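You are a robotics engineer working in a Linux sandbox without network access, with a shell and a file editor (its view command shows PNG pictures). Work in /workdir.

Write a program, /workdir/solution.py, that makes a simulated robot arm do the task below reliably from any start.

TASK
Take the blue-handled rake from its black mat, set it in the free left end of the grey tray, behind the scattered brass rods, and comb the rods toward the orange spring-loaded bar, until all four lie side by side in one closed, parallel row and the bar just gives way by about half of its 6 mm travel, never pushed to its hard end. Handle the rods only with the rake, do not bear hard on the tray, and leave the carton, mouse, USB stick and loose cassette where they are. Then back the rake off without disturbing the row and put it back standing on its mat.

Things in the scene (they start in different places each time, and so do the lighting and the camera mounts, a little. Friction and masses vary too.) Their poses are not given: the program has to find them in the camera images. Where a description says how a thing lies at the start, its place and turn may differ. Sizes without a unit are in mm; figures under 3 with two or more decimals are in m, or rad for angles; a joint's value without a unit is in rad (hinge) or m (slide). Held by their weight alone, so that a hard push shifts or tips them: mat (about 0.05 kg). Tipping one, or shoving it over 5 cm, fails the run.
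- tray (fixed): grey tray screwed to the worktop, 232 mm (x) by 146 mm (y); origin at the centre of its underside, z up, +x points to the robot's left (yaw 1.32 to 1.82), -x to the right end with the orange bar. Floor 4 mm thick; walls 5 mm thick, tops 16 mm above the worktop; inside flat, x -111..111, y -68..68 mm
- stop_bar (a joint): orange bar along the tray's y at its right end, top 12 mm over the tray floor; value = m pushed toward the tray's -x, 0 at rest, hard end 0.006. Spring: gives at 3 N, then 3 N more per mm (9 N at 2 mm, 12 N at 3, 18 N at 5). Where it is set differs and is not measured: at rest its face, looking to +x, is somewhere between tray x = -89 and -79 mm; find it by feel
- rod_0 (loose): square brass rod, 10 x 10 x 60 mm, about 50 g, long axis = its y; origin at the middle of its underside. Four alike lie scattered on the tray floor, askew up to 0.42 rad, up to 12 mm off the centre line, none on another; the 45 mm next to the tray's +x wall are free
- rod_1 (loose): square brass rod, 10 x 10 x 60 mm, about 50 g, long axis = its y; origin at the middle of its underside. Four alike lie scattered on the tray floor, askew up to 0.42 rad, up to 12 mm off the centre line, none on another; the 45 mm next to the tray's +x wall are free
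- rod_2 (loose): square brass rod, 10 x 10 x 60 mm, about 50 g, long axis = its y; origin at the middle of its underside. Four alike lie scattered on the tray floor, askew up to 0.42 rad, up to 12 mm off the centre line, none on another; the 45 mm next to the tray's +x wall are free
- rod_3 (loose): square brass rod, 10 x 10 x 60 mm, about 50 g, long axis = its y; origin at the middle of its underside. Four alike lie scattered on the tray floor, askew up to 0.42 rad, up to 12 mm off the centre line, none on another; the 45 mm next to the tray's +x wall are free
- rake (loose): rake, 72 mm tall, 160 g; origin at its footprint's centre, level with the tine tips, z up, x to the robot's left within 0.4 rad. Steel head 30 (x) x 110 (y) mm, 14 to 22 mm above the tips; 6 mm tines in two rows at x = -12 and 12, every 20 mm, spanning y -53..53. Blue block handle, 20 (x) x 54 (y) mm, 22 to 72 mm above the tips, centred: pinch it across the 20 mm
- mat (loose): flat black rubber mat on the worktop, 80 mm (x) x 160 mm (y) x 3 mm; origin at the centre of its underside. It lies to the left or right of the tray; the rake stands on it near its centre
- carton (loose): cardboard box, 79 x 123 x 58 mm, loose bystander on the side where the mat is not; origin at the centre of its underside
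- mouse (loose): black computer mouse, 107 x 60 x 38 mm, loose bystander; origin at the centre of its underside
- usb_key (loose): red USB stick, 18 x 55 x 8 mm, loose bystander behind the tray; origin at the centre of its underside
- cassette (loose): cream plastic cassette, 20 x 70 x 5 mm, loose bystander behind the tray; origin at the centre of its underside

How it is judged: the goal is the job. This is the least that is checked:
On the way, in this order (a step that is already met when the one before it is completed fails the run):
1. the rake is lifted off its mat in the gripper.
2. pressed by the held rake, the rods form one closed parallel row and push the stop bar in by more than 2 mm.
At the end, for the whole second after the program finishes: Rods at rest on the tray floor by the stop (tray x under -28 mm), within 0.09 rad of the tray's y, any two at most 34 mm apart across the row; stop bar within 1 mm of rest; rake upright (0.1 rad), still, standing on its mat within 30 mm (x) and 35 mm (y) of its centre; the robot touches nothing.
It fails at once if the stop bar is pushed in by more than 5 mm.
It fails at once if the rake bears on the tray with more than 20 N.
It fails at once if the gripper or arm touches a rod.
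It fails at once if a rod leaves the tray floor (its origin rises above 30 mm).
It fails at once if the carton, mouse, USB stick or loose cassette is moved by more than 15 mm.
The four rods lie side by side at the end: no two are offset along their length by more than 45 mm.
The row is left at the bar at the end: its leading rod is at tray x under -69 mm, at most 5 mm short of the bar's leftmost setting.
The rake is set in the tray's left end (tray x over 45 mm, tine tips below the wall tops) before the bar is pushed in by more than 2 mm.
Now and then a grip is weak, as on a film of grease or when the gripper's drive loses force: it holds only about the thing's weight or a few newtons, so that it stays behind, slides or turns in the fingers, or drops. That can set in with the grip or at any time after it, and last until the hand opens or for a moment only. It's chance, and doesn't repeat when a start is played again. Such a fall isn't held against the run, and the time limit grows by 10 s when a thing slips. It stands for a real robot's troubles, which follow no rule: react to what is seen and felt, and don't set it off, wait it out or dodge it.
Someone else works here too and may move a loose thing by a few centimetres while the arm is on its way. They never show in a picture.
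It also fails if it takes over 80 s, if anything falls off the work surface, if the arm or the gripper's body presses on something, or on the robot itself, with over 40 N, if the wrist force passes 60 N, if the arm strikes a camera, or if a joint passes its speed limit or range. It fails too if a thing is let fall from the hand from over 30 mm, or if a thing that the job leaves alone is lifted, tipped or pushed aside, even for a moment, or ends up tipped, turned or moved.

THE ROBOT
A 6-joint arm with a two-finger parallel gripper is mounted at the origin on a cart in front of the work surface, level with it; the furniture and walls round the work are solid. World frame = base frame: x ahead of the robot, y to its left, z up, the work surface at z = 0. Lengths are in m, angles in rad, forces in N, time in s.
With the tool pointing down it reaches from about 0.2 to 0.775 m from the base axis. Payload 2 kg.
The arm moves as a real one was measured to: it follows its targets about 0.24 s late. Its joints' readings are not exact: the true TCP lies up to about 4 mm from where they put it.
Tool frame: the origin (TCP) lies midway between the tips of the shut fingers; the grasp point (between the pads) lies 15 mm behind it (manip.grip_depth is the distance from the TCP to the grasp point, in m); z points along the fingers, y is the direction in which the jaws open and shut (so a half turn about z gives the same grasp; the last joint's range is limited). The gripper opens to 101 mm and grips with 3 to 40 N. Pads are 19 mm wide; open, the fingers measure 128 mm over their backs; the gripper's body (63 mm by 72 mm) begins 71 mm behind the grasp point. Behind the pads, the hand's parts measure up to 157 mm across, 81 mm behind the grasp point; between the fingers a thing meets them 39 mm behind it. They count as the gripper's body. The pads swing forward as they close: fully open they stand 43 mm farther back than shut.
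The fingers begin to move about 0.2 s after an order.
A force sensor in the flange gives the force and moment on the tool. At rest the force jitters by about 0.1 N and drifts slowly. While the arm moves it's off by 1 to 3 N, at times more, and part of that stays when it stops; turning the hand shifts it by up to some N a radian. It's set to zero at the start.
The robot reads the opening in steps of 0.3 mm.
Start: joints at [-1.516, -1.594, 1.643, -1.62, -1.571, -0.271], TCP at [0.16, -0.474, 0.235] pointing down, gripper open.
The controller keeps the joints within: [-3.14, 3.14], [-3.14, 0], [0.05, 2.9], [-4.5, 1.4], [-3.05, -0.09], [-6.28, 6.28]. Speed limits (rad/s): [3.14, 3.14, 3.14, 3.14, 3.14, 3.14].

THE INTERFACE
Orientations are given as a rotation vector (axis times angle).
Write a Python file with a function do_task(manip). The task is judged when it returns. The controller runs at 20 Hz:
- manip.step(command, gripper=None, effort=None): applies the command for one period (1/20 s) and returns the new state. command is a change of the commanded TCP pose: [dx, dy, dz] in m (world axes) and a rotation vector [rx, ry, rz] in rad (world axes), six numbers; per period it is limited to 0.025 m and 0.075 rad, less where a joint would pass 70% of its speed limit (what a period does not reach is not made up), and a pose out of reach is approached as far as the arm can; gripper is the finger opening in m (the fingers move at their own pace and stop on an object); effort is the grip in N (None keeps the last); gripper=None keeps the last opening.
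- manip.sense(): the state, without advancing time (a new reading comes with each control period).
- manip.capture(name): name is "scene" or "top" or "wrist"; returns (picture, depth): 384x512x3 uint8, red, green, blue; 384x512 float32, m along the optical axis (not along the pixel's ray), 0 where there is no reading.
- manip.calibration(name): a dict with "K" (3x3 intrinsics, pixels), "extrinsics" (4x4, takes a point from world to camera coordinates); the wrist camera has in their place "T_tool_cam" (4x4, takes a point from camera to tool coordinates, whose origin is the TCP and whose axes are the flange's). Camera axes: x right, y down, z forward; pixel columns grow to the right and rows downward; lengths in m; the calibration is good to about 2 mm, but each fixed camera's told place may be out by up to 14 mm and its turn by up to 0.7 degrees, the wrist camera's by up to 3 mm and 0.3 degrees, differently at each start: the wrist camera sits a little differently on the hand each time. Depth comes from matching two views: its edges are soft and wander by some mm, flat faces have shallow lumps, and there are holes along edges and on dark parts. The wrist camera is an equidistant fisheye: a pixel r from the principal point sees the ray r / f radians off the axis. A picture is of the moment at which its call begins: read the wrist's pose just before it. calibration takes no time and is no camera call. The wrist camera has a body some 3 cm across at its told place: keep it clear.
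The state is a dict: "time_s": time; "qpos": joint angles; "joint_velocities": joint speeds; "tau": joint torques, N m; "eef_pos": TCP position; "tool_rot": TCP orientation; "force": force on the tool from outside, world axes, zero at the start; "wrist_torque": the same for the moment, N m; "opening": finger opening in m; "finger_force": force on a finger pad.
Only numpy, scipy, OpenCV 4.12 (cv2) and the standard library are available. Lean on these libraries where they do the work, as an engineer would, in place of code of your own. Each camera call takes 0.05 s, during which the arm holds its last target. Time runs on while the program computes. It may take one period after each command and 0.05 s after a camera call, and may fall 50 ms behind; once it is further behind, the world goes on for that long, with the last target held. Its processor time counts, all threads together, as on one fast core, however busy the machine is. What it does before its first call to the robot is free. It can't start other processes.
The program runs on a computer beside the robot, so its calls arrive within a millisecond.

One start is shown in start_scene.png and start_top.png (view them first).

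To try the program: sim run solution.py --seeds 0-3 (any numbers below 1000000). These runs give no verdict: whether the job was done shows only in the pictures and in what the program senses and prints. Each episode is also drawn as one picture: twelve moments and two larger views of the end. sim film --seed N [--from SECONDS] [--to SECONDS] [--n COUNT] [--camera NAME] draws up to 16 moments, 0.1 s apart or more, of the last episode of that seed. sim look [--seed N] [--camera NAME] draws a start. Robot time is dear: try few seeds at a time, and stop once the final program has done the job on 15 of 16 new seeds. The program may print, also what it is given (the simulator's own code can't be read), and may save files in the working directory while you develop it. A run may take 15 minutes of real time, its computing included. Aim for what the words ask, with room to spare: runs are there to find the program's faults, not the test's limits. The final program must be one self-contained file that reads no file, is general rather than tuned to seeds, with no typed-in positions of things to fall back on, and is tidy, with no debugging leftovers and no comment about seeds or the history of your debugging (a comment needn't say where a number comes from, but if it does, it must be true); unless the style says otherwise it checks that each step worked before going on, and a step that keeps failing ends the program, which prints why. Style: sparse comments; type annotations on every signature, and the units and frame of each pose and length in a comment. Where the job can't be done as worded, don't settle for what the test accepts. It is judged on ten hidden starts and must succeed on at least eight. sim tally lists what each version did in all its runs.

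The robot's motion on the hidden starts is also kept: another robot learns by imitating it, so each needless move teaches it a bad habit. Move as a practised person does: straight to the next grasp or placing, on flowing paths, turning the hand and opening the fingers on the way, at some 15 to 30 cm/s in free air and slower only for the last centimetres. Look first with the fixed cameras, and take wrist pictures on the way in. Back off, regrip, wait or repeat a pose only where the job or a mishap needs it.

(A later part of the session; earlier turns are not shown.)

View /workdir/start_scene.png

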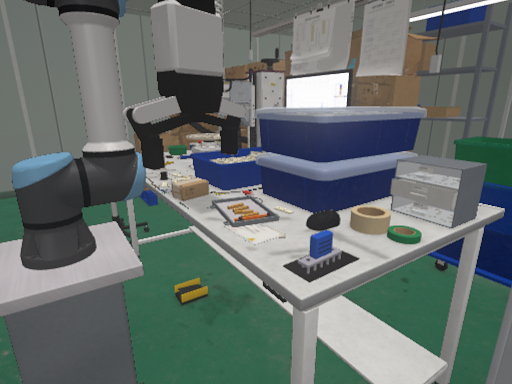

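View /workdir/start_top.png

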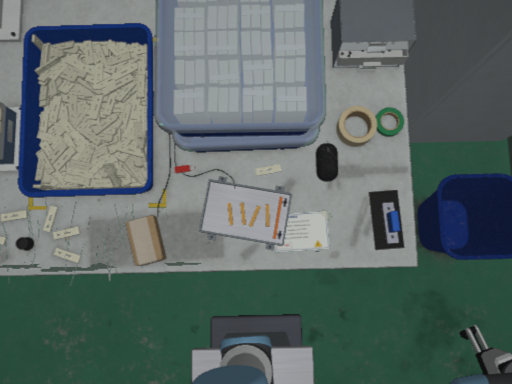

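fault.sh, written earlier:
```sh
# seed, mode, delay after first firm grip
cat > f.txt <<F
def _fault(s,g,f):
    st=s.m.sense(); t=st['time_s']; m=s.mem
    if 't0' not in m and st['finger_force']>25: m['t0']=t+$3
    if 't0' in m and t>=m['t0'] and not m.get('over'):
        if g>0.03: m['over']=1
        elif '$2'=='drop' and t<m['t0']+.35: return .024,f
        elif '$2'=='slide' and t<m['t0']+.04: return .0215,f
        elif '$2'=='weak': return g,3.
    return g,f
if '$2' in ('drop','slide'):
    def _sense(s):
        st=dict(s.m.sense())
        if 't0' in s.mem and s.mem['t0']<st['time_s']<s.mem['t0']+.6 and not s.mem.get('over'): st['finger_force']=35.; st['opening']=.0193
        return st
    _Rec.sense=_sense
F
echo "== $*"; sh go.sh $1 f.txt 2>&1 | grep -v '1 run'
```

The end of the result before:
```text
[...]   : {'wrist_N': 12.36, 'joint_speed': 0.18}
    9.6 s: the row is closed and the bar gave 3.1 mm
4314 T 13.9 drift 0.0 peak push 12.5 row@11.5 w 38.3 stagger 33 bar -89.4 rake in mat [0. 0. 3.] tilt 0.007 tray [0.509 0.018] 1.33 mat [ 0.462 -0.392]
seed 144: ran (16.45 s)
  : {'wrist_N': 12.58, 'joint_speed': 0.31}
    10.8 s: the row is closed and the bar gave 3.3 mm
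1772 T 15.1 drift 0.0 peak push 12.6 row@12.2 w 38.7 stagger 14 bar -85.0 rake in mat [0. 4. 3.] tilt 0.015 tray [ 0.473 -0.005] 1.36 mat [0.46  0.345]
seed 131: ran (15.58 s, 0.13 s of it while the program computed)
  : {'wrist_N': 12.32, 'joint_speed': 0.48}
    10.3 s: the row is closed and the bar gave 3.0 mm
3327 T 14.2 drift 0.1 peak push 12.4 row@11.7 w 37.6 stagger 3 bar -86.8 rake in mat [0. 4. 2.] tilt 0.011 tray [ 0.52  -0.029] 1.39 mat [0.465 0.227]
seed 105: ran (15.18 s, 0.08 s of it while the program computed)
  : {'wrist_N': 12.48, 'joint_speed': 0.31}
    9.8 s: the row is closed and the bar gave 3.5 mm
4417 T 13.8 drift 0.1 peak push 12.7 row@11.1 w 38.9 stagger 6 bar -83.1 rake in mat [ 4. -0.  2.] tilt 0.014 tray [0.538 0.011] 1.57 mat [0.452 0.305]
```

```bash
cd /workdir; sim run solution.py --seeds 2000-2015 > fin.txt; grep -v -e drawn -e printed: fin.txt | sed 's/peaks (forces.*limit)//'
cat > mont.py <<'E'
import re,cv2,numpy as np,sys
t=[]
for s,f in re.findall(r'seed (\d+) drawn, picture: (\S+)',open(sys.argv[1]).read()):
    im=cv2.imread(f); t.append(cv2.putText(np.hstack([im[720:990,0:400],cv2.resize(im[850:1000,660:1080],None,fx=1.8,fy=1.8)[:, :600] if 0 else cv2.resize(im[860:995,680:1060],None,fx=2,fy=2)[:, :]]),s,(5,20),0,.7,(0,255,255),2))
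for j in range(0,len(t),8): cv2.imwrite(f'pics/m{j//8}.png',np.vstack([np.hstack(t[i:i+2]) for i in range(j,min(j+8,len(t)),2)]))
E
python3 mont.py fin.txt
```

View /workdir/pics/m0.png

View /workdir/pics/m1.png

```text
seed 2000: ran (14.06 s, 0.11 s of it while the program computed)
  : {'wrist_N': 12.85, 'joint_speed': 0.28}
    9.2 s: the row is closed and the bar gave 3.4 mm
    Done: the rods lie in a closed row at the bar and the rake stands on its mat.
seed 2001: ran (14.78 s, 0.13 s of it while the program computed)
  : {'wrist_N': 12.95, 'joint_speed': 0.32}
    9.5 s: the row is closed and the bar gave 3.6 mm
    Done: the rods lie in a closed row at the bar and the rake stands on its mat.
seed 2002: ran (14.82 s, 0.12 s of it while the program computed)
  : {'wrist_N': 11.99, 'joint_speed': 0.28}
    9.6 s: the row is closed and the bar gave 3.0 mm
    Done: the rods lie in a closed row at the bar and the rake stands on its mat.
seed 2003: ran (14.14 s, 0.14 s of it while the program computed)
  : {'wrist_N': 13.04, 'joint_speed': 0.19}
    8.8 s: the row is closed and the bar gave 3.2 mm
    Done: the rods lie in a closed row at the bar and the rake stands on its mat.
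seed 2004: ran (13.5 s)
  : {'wrist_N': 12.96, 'joint_speed': 0.24}
    8.6 s: the row is closed and the bar gave 3.3 mm
    Done: the rods lie in a closed row at the bar and the rake stands on its mat.
seed 2005: ran (14.33 s, 0.08 s of it while the program computed)
  : {'wrist_N': 12.69, 'joint_speed': 0.19}
    8.9 s: the row is closed and the bar gave 3.6 mm
    Done: the rods lie in a closed row at the bar and the rake stands on its mat.
seed 2006: ran (14.45 s, 0.1 s of it while the program computed)
  : {'wrist_N': 12.13, 'joint_speed': 0.28}
    9.6 s: the row is closed and the bar gave 3.1 mm
    Done: the rods lie in a closed row at the bar and the rake stands on its mat.
seed 2007: ran (15.08 s, 0.18 s of it while the program computed)
  : {'wrist_N': 12.7, 'joint_speed': 0.32}
    9.7 s: the row is closed and the bar gave 3.4 mm
    Done: the rods lie in a closed row at the bar and the rake stands on its mat.
seed 2008: ran (15.58 s, 0.08 s of it while the program computed)
  : {'wrist_N': 12.69, 'joint_speed': 0.48}
    3.4 s: the goal moved at the last moment
    10.2 s: the row is closed and the bar gave 3.0 mm
    Done: the rods lie in a closed row at the bar and the rake stands on its mat.
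seed 2009: ran (13.9 s, 0.15 s of it while the program computed)
  : {'wrist_N': 12.93, 'joint_speed': 0.21}
    9.0 s: the row is closed and the bar gave 3.5 mm
    Done: the rods lie in a closed row at the bar and the rake stands on its mat.
seed 2010: ran (15.09 s, 0.09 s of it while the program computed)
  : {'wrist_N': 12.82, 'joint_speed': 0.33}
    9.7 s: the row is closed and the bar gave 3.5 mm
    Done: the rods lie in a closed row at the bar and the rake stands on its mat.
seed 2011: ran (14.72 s, 0.07 s of it while the program computed)
  : {'wrist_N': 12.51, 'joint_speed': 0.26}
    9.5 s: the row is closed and the bar gave 2.9 mm
    Done: the rods lie in a closed row at the bar and the rake stands on its mat.
seed 2012: ran (14.39 s, 0.09 s of it while the program computed)
  : {'wrist_N': 12.37, 'joint_speed': 0.28}
    9.1 s: the row is closed and the bar gave 3.2 mm
    Done: the rods lie in a closed row at the bar and the rake stands on its mat.
seed 2013: ran (14.52 s, 0.12 s of it while the program computed)
  : {'wrist_N': 12.48, 'joint_speed': 0.23}
    9.4 s: the row is closed and the bar gave 3.2 mm
    Done: the rods lie in a closed row at the bar and the rake stands on its mat.
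seed 2014: ran (14.37 s, 0.12 s of it while the program computed)
  : {'wrist_N': 12.99, 'joint_speed': 0.19}
    8.9 s: the row is closed and the bar gave 3.4 mm
    Done: the rods lie in a closed row at the bar and the rake stands on its mat.
seed 2015: ran (15.67 s, 0.12 s of it while the program computed)
  : {'wrist_N': 12.1, 'joint_speed': 0.33}
    10.5 s: the row is closed and the bar gave 3.2 mm
    Done: the rods lie in a closed row at the bar and the rake stands on its mat.
16 run
```

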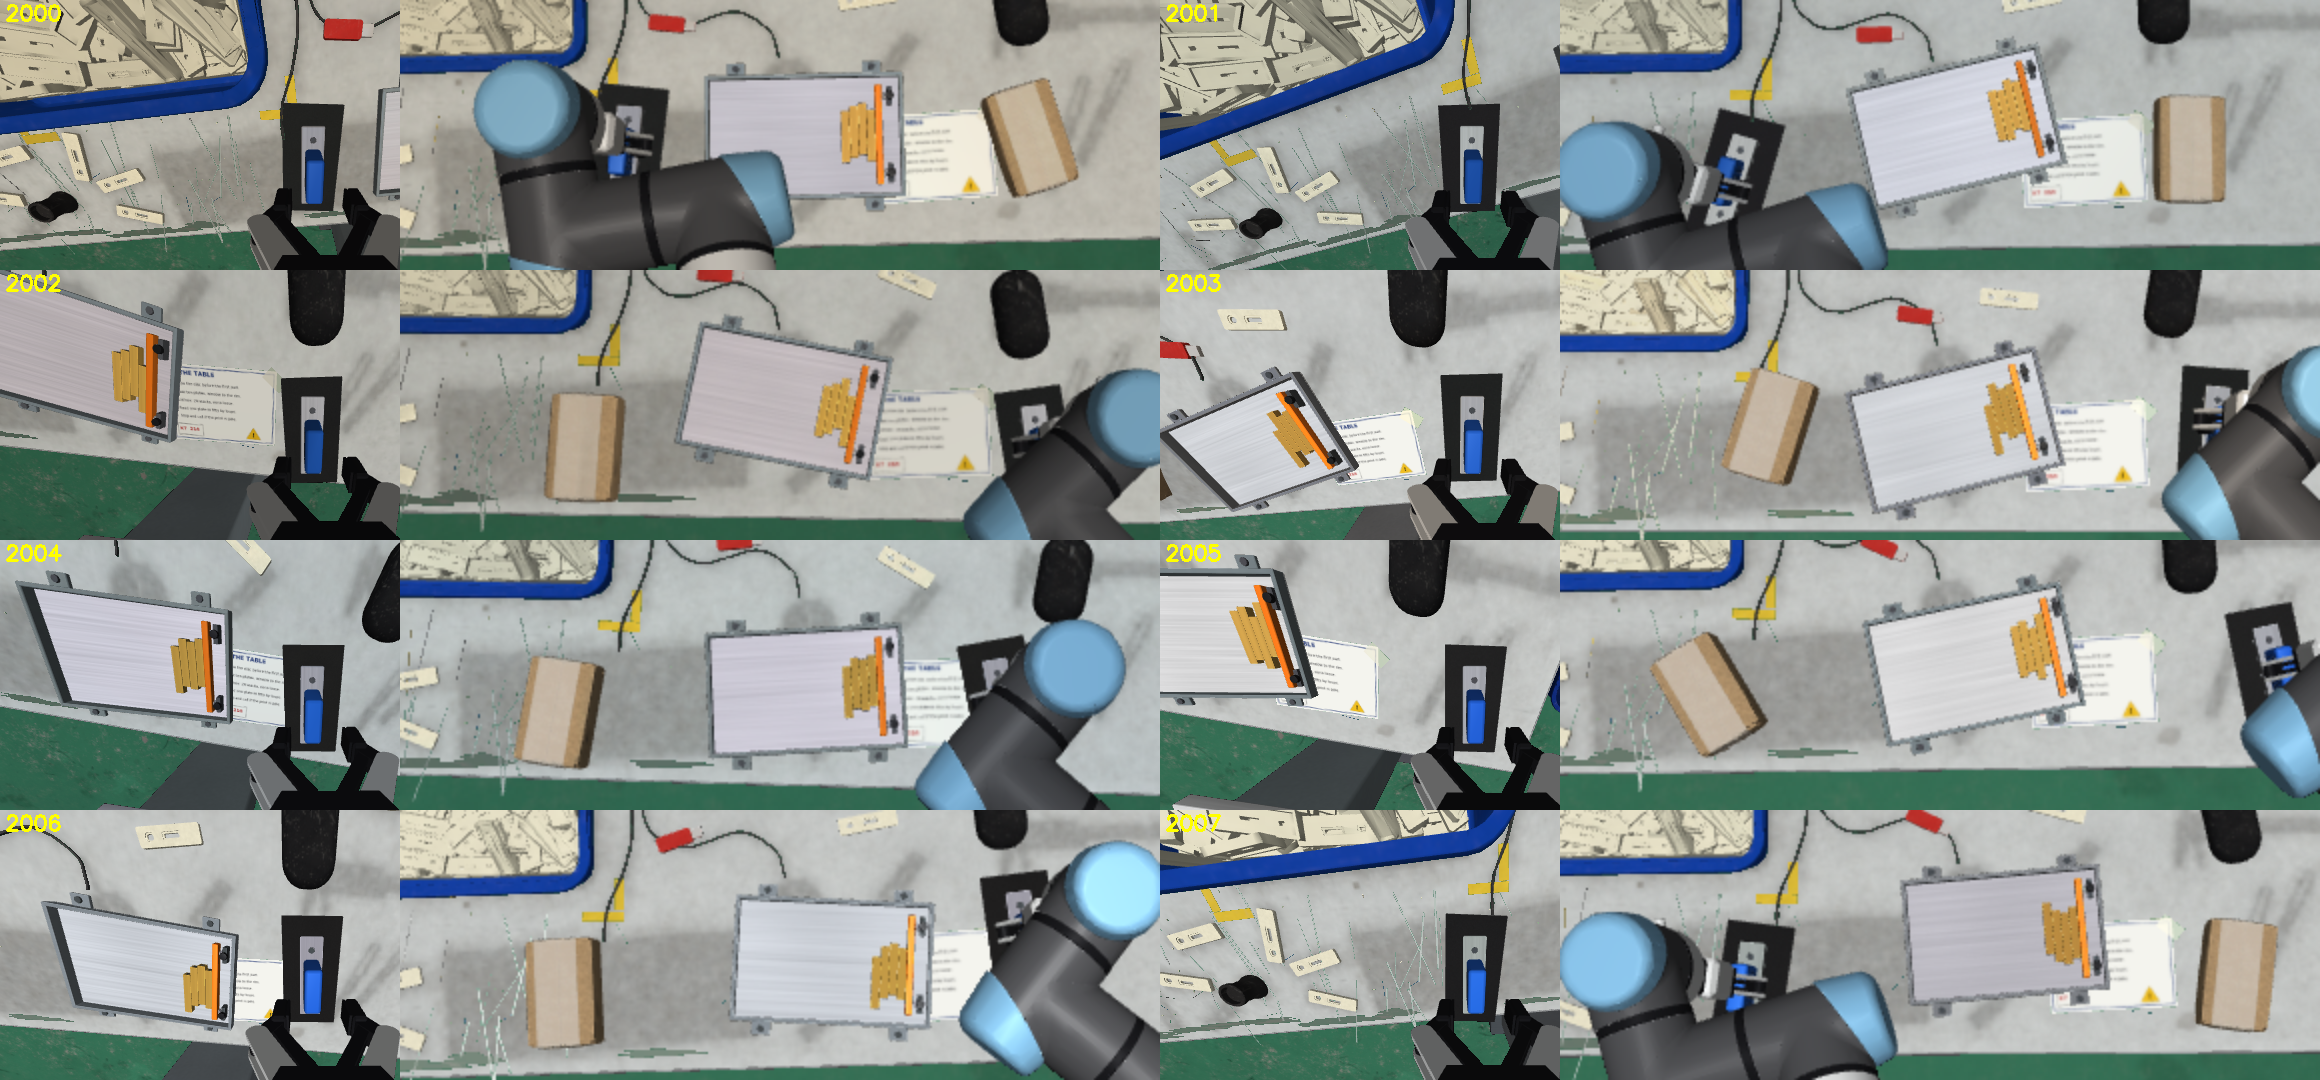

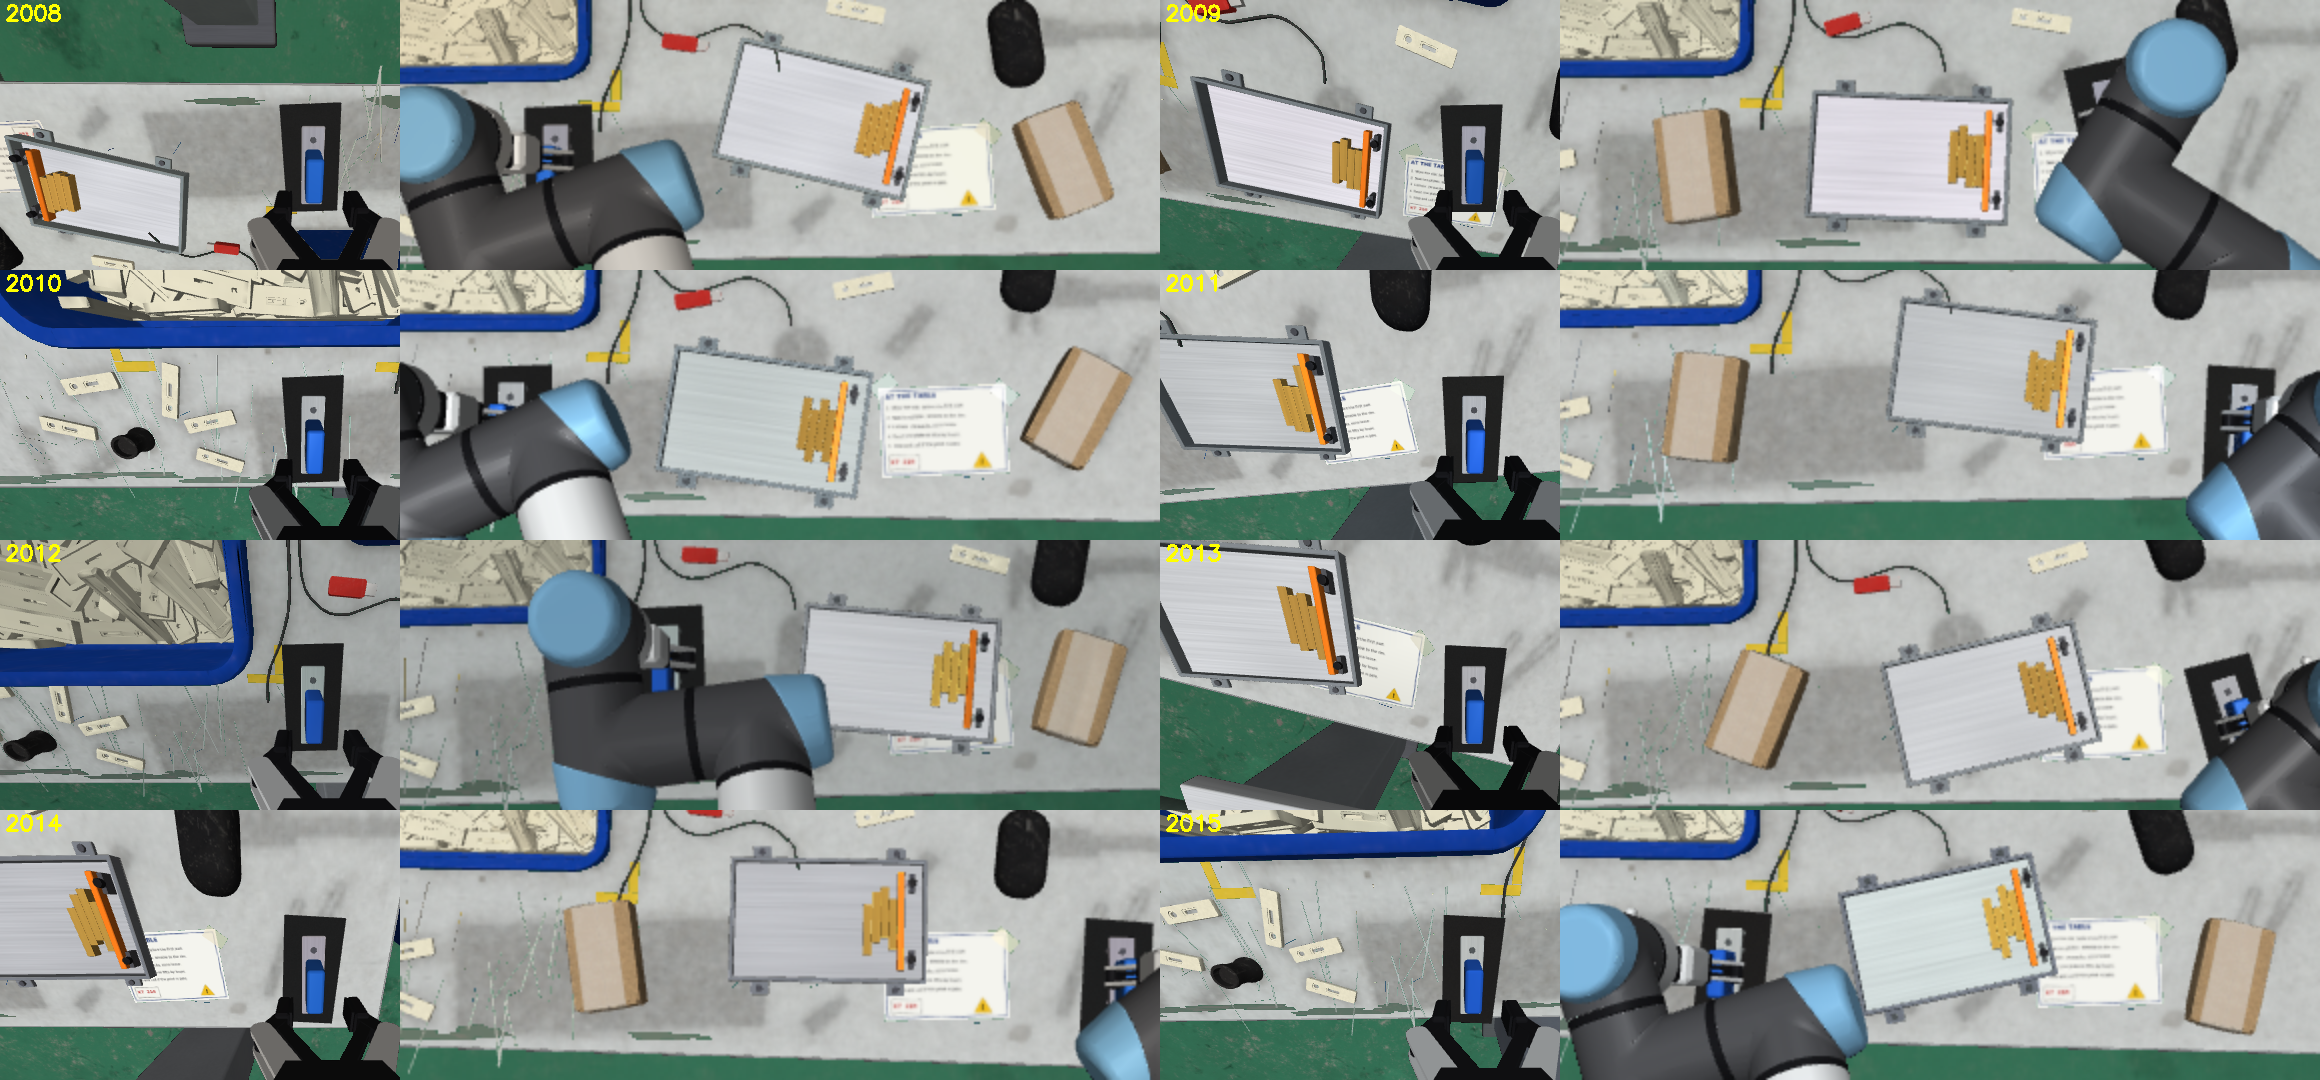

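```bash
cd /workdir && sim tally | tail -40; python3 -m py_compile solution.py && wc -l solution.py; ls -l solution.py fin.txt; tail -30 fin.txt
```

```text
versions 1-22: 101 runs
version 23, dev.py: 1 runs, on seeds 12; peak wrist force 16 N, highest fall 1 mm, largest shift of a thing to be left alone 0 mm
version 24, dev.py: 1 runs, on seeds 13; peak wrist force 21 N, highest fall 5 mm, largest shift of a thing to be left alone 0 mm
version 25, dev.py: 1 runs, on seeds 15; peak wrist force 13 N, highest fall 0 mm, largest shift of a thing to be left alone 0 mm
version 26, dev.py: 1 runs, on seeds 13; peak wrist force 14 N, highest fall 6 mm, largest shift of a thing to be left alone 0 mm
version 27, dev.py: 1 runs, on seeds 16; peak wrist force 13 N, highest fall 41 mm, largest shift of a thing to be left alone 0 mm
version 28, dev.py: 1 runs, on seeds 14; peak wrist force 13 N, highest fall 0 mm, largest shift of a thing to be left alone 0 mm
version 29, dev.py: 1 runs, on seeds 19; peak wrist force 13 N, highest fall 0 mm, largest shift of a thing to be left alone 0 mm
version 30, dev.py: 1 runs, on seeds 2; peak wrist force 13 N, highest fall 0 mm, largest shift of a thing to be left alone 0 mm
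version 31, dev.py: 1 runs, on seeds 9; peak wrist force 13 N, highest fall 3 mm, largest shift of a thing to be left alone 0 mm
version 32, dev.py: 2 runs, on seeds 2,9; peak wrist force 13 N, highest fall 1 mm, largest shift of a thing to be left alone 0 mm
version 33, dev.py: 6 runs, on seeds 105,109-110,112,131,144; peak wrist force 13 N, highest fall 0 mm, largest shift of a thing to be left alone 0 mm
version 34, solution.py as it stands: 16 runs, on seeds 2000-2015; peak wrist force 13 N, highest fall 0 mm, largest shift of a thing to be left alone 0 mm
1052 solution.py
-rw-r--r-- 1 agent agent  6184 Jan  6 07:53 fin.txt
-rw-r--r-- 1 agent agent 51612 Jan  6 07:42 solution.py
  printed:
    9.4 s: the row is closed and the bar gave 3.2 mm
    Done: the rods lie in a closed row at the bar and the rake stands on its mat.
seed 2014: ran (14.37 s, 0.12 s of it while the program computed)
  peaks (forces smoothed over 0.04 s; joint_speed as a share of its limit): {'wrist_N': 12.99, 'joint_speed': 0.19}
  printed:
    8.9 s: the row is closed and the bar gave 3.4 mm
    Done: the rods lie in a closed row at the bar and the rake stands on its mat.
seed 2015: ran (15.67 s, 0.12 s of it while the program computed)
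  peaks (forces smoothed over 0.04 s; joint_speed as a share of its limit): {'wrist_N': 12.1, 'joint_speed': 0.33}
  printed:
    10.5 s: the row is closed and the bar gave 3.2 mm
    Done: the rods lie in a closed row at the bar and the rake stands on its mat.
seed 2000 drawn, picture: /workdir/pics/film_134_2000.png
seed 2001 drawn, picture: /workdir/pics/film_134_2001.png
seed 2002 drawn, picture: /workdir/pics/film_134_2002.png
seed 2003 drawn, picture: /workdir/pics/film_134_2003.png
seed 2004 drawn, picture: /workdir/pics/film_134_2004.png
seed 2005 drawn, picture: /workdir/pics/film_134_2005.png
seed 2006 drawn, picture: /workdir/pics/film_134_2006.png
seed 2007 drawn, picture: /workdir/pics/film_134_2007.png
seed 2008 drawn, picture: /workdir/pics/film_134_2008.png
seed 2009 drawn, picture: /workdir/pics/film_134_2009.png
seed 2010 drawn, picture: /workdir/pics/film_134_2010.png
seed 2011 drawn, picture: /workdir/pics/film_134_2011.png
seed 2012 drawn, picture: /workdir/pics/film_134_2012.png
seed 2013 drawn, picture: /workdir/pics/film_134_2013.png
seed 2014 drawn, picture: /workdir/pics/film_134_2014.png
seed 2015 drawn, picture: /workdir/pics/film_134_2015.png
16 run
```

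```bash
cd /workdir && ls -t *.txt *.py *.sh 2>/dev/null | head -40; grep -l "seed 16:" *.txt 2>/dev/null; for d in $(grep -ls "seed 16:" /tmp/bash_jobs.*/*/stdout); do echo "== $d"; ls -l --time-style=full-iso $d; ls $(dirname $d); grep -A14 "seed 16:" $d | cut -c1-200; done | tail -70; grep -c "^ *Done" fin.txt
```

```text
mont.py
fin.txt
out.txt
dev.py
solution.py
f4.txt
f3.txt
f2.txt
f.txt
t8.py
t7.py
fault.sh
ev.py
t6.py
keys.txt
cap.py
t5.py
t3.py
rp.py
t4.py
go.sh
pl.py
mk.sh
t2.py
L.py
p2.py
rec.txt
p1.py
t1.py
v5.py
v4.py
v3.py
ex.py
v2.py
v.py
16
```

```bash
cd /workdir && cat fault.sh; for f in f.txt f2.txt f3.txt f4.txt; do echo "== $f"; cut -c1-170 $f | head -20; done; ls -lt pics | grep "_16\.png" | head
```

```text
# seed, mode, delay after first firm grip
cat > f.txt <<F
def _fault(s,g,f):
    st=s.m.sense(); t=st['time_s']; m=s.mem
    if 't0' not in m and st['finger_force']>25: m['t0']=t+$3
    if 't0' in m and t>=m['t0'] and not m.get('over'):
        if g>0.03: m['over']=1
        elif '$2'=='drop' and t<m['t0']+.35: return .024,f
        elif '$2'=='slide' and t<m['t0']+.04: return .0215,f
        elif '$2'=='weak': return g,3.
    return g,f
if '$2' in ('drop','slide'):
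    def _sense(s):
        st=dict(s.m.sense())
        if 't0' in s.mem and s.mem['t0']<st['time_s']<s.mem['t0']+.6 and not s.mem.get('over'): st['finger_force']=35.; st['opening']=.0193
        return st
    _Rec.sense=_sense
F
echo "== $*"; sh go.sh $1 f.txt 2>&1 | grep -v '1 run'
== f.txt
def _fault(s,g,f):
    st=s.m.sense(); t=st['time_s']; m=s.mem
    if 't0' not in m and st['finger_force']>25: m['t0']=t+7.0
    if 't0' in m and t>=m['t0'] and not m.get('over'):
        if g>0.03: m['over']=1
        elif 'drop'=='drop' and t<m['t0']+.35: return .024,f
        elif 'drop'=='slide' and t<m['t0']+.04: return .0215,f
        elif 'drop'=='weak': return g,3.
    return g,f
if 'drop' in ('drop','slide'):
    def _sense(s):
        st=dict(s.m.sense())
        if 't0' in s.mem and s.mem['t0']<st['time_s']<s.mem['t0']+.6 and not s.mem.get('over'): st['finger_force']=35.; st['opening']=.0193
        return st
    _Rec.sense=_sense
== f2.txt
_tr=Job.track_rake; _pb=Job.put_back
def _t(s,v,reach=.09):
    if not hasattr(s,'real'): s.real=s.rake.copy()
    if not getattr(s,'moved',0):
        s.rake=s.real; ok=_tr(s,v,reach); s.real=s.rake
        if np.linalg.norm(v.tool[:3,3]-s.rake[:3,3])>0.15: s.rake=pose((-.02,.028,0))@s.rake@pose(rotvec=(0,0,.25))
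        else: s.moved=1; print('moved at',s.arm.time)
        return ok
    return _tr(s,v,reach)
def _p(s):
    if not hasattr(s,'m2'): s.m2=1; s.mat=pose((-.025,-.035,0))@s.mat@pose(rotvec=(0,0,.25))
    _pb(s)
Job.track_rake=_t; Job.put_back=_p
== f3.txt
_en=Job.enter
def _e(s):
    if not hasattr(s,'top'):
        s.top=1; p=s.mat[:3,3].copy(); p[1]*=.6; p[2]+=.003
        s.carry(lambda: pose(p)@pose(rotvec=(0,0,1.45)), s.track_tray); s.arm.opening=.05; s.arm.hold(.6); st=s.arm.target
        up=pose((0,0,.028))@st; s.arm.follow(Path(st,[],up,.2)); e=pose((0,SIDE*.075,0))@up
        s.arm.follow(Path(up,[],e,.12)); s.arm.follow(Path(e,[],pose((0,0,.04))@e,.12)); s.lose_rake()
    _en(s)
Job.enter=_e
== f4.txt
SIDE=1
_en=Job.enter
def _e(s):
    if not hasattr(s,'top'):
        s.top=1; p=s.mat[:3,3].copy(); p[1]*=.6; p[2]+=.003
        s.carry(lambda: pose(p)@pose(rotvec=(0,0,1.45)), s.track_tray); s.arm.opening=.05; s.arm.hold(.6); st=s.arm.target
        up=pose((0,0,.028))@st; s.arm.follow(Path(st,[],up,.2)); e=pose((0,SIDE*.075,0))@up
        s.arm.follow(Path(up,[],e,.12)); s.arm.follow(Path(e,[],pose((0,0,.04))@e,.12)); s.lose_rake()
    _en(s)
Job.enter=_e
-rw-r--r-- 1 agent agent  849076 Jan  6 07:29 film_106_16.png
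-rw-r--r-- 1 agent agent  839601 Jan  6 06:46 film_36_16.png
```

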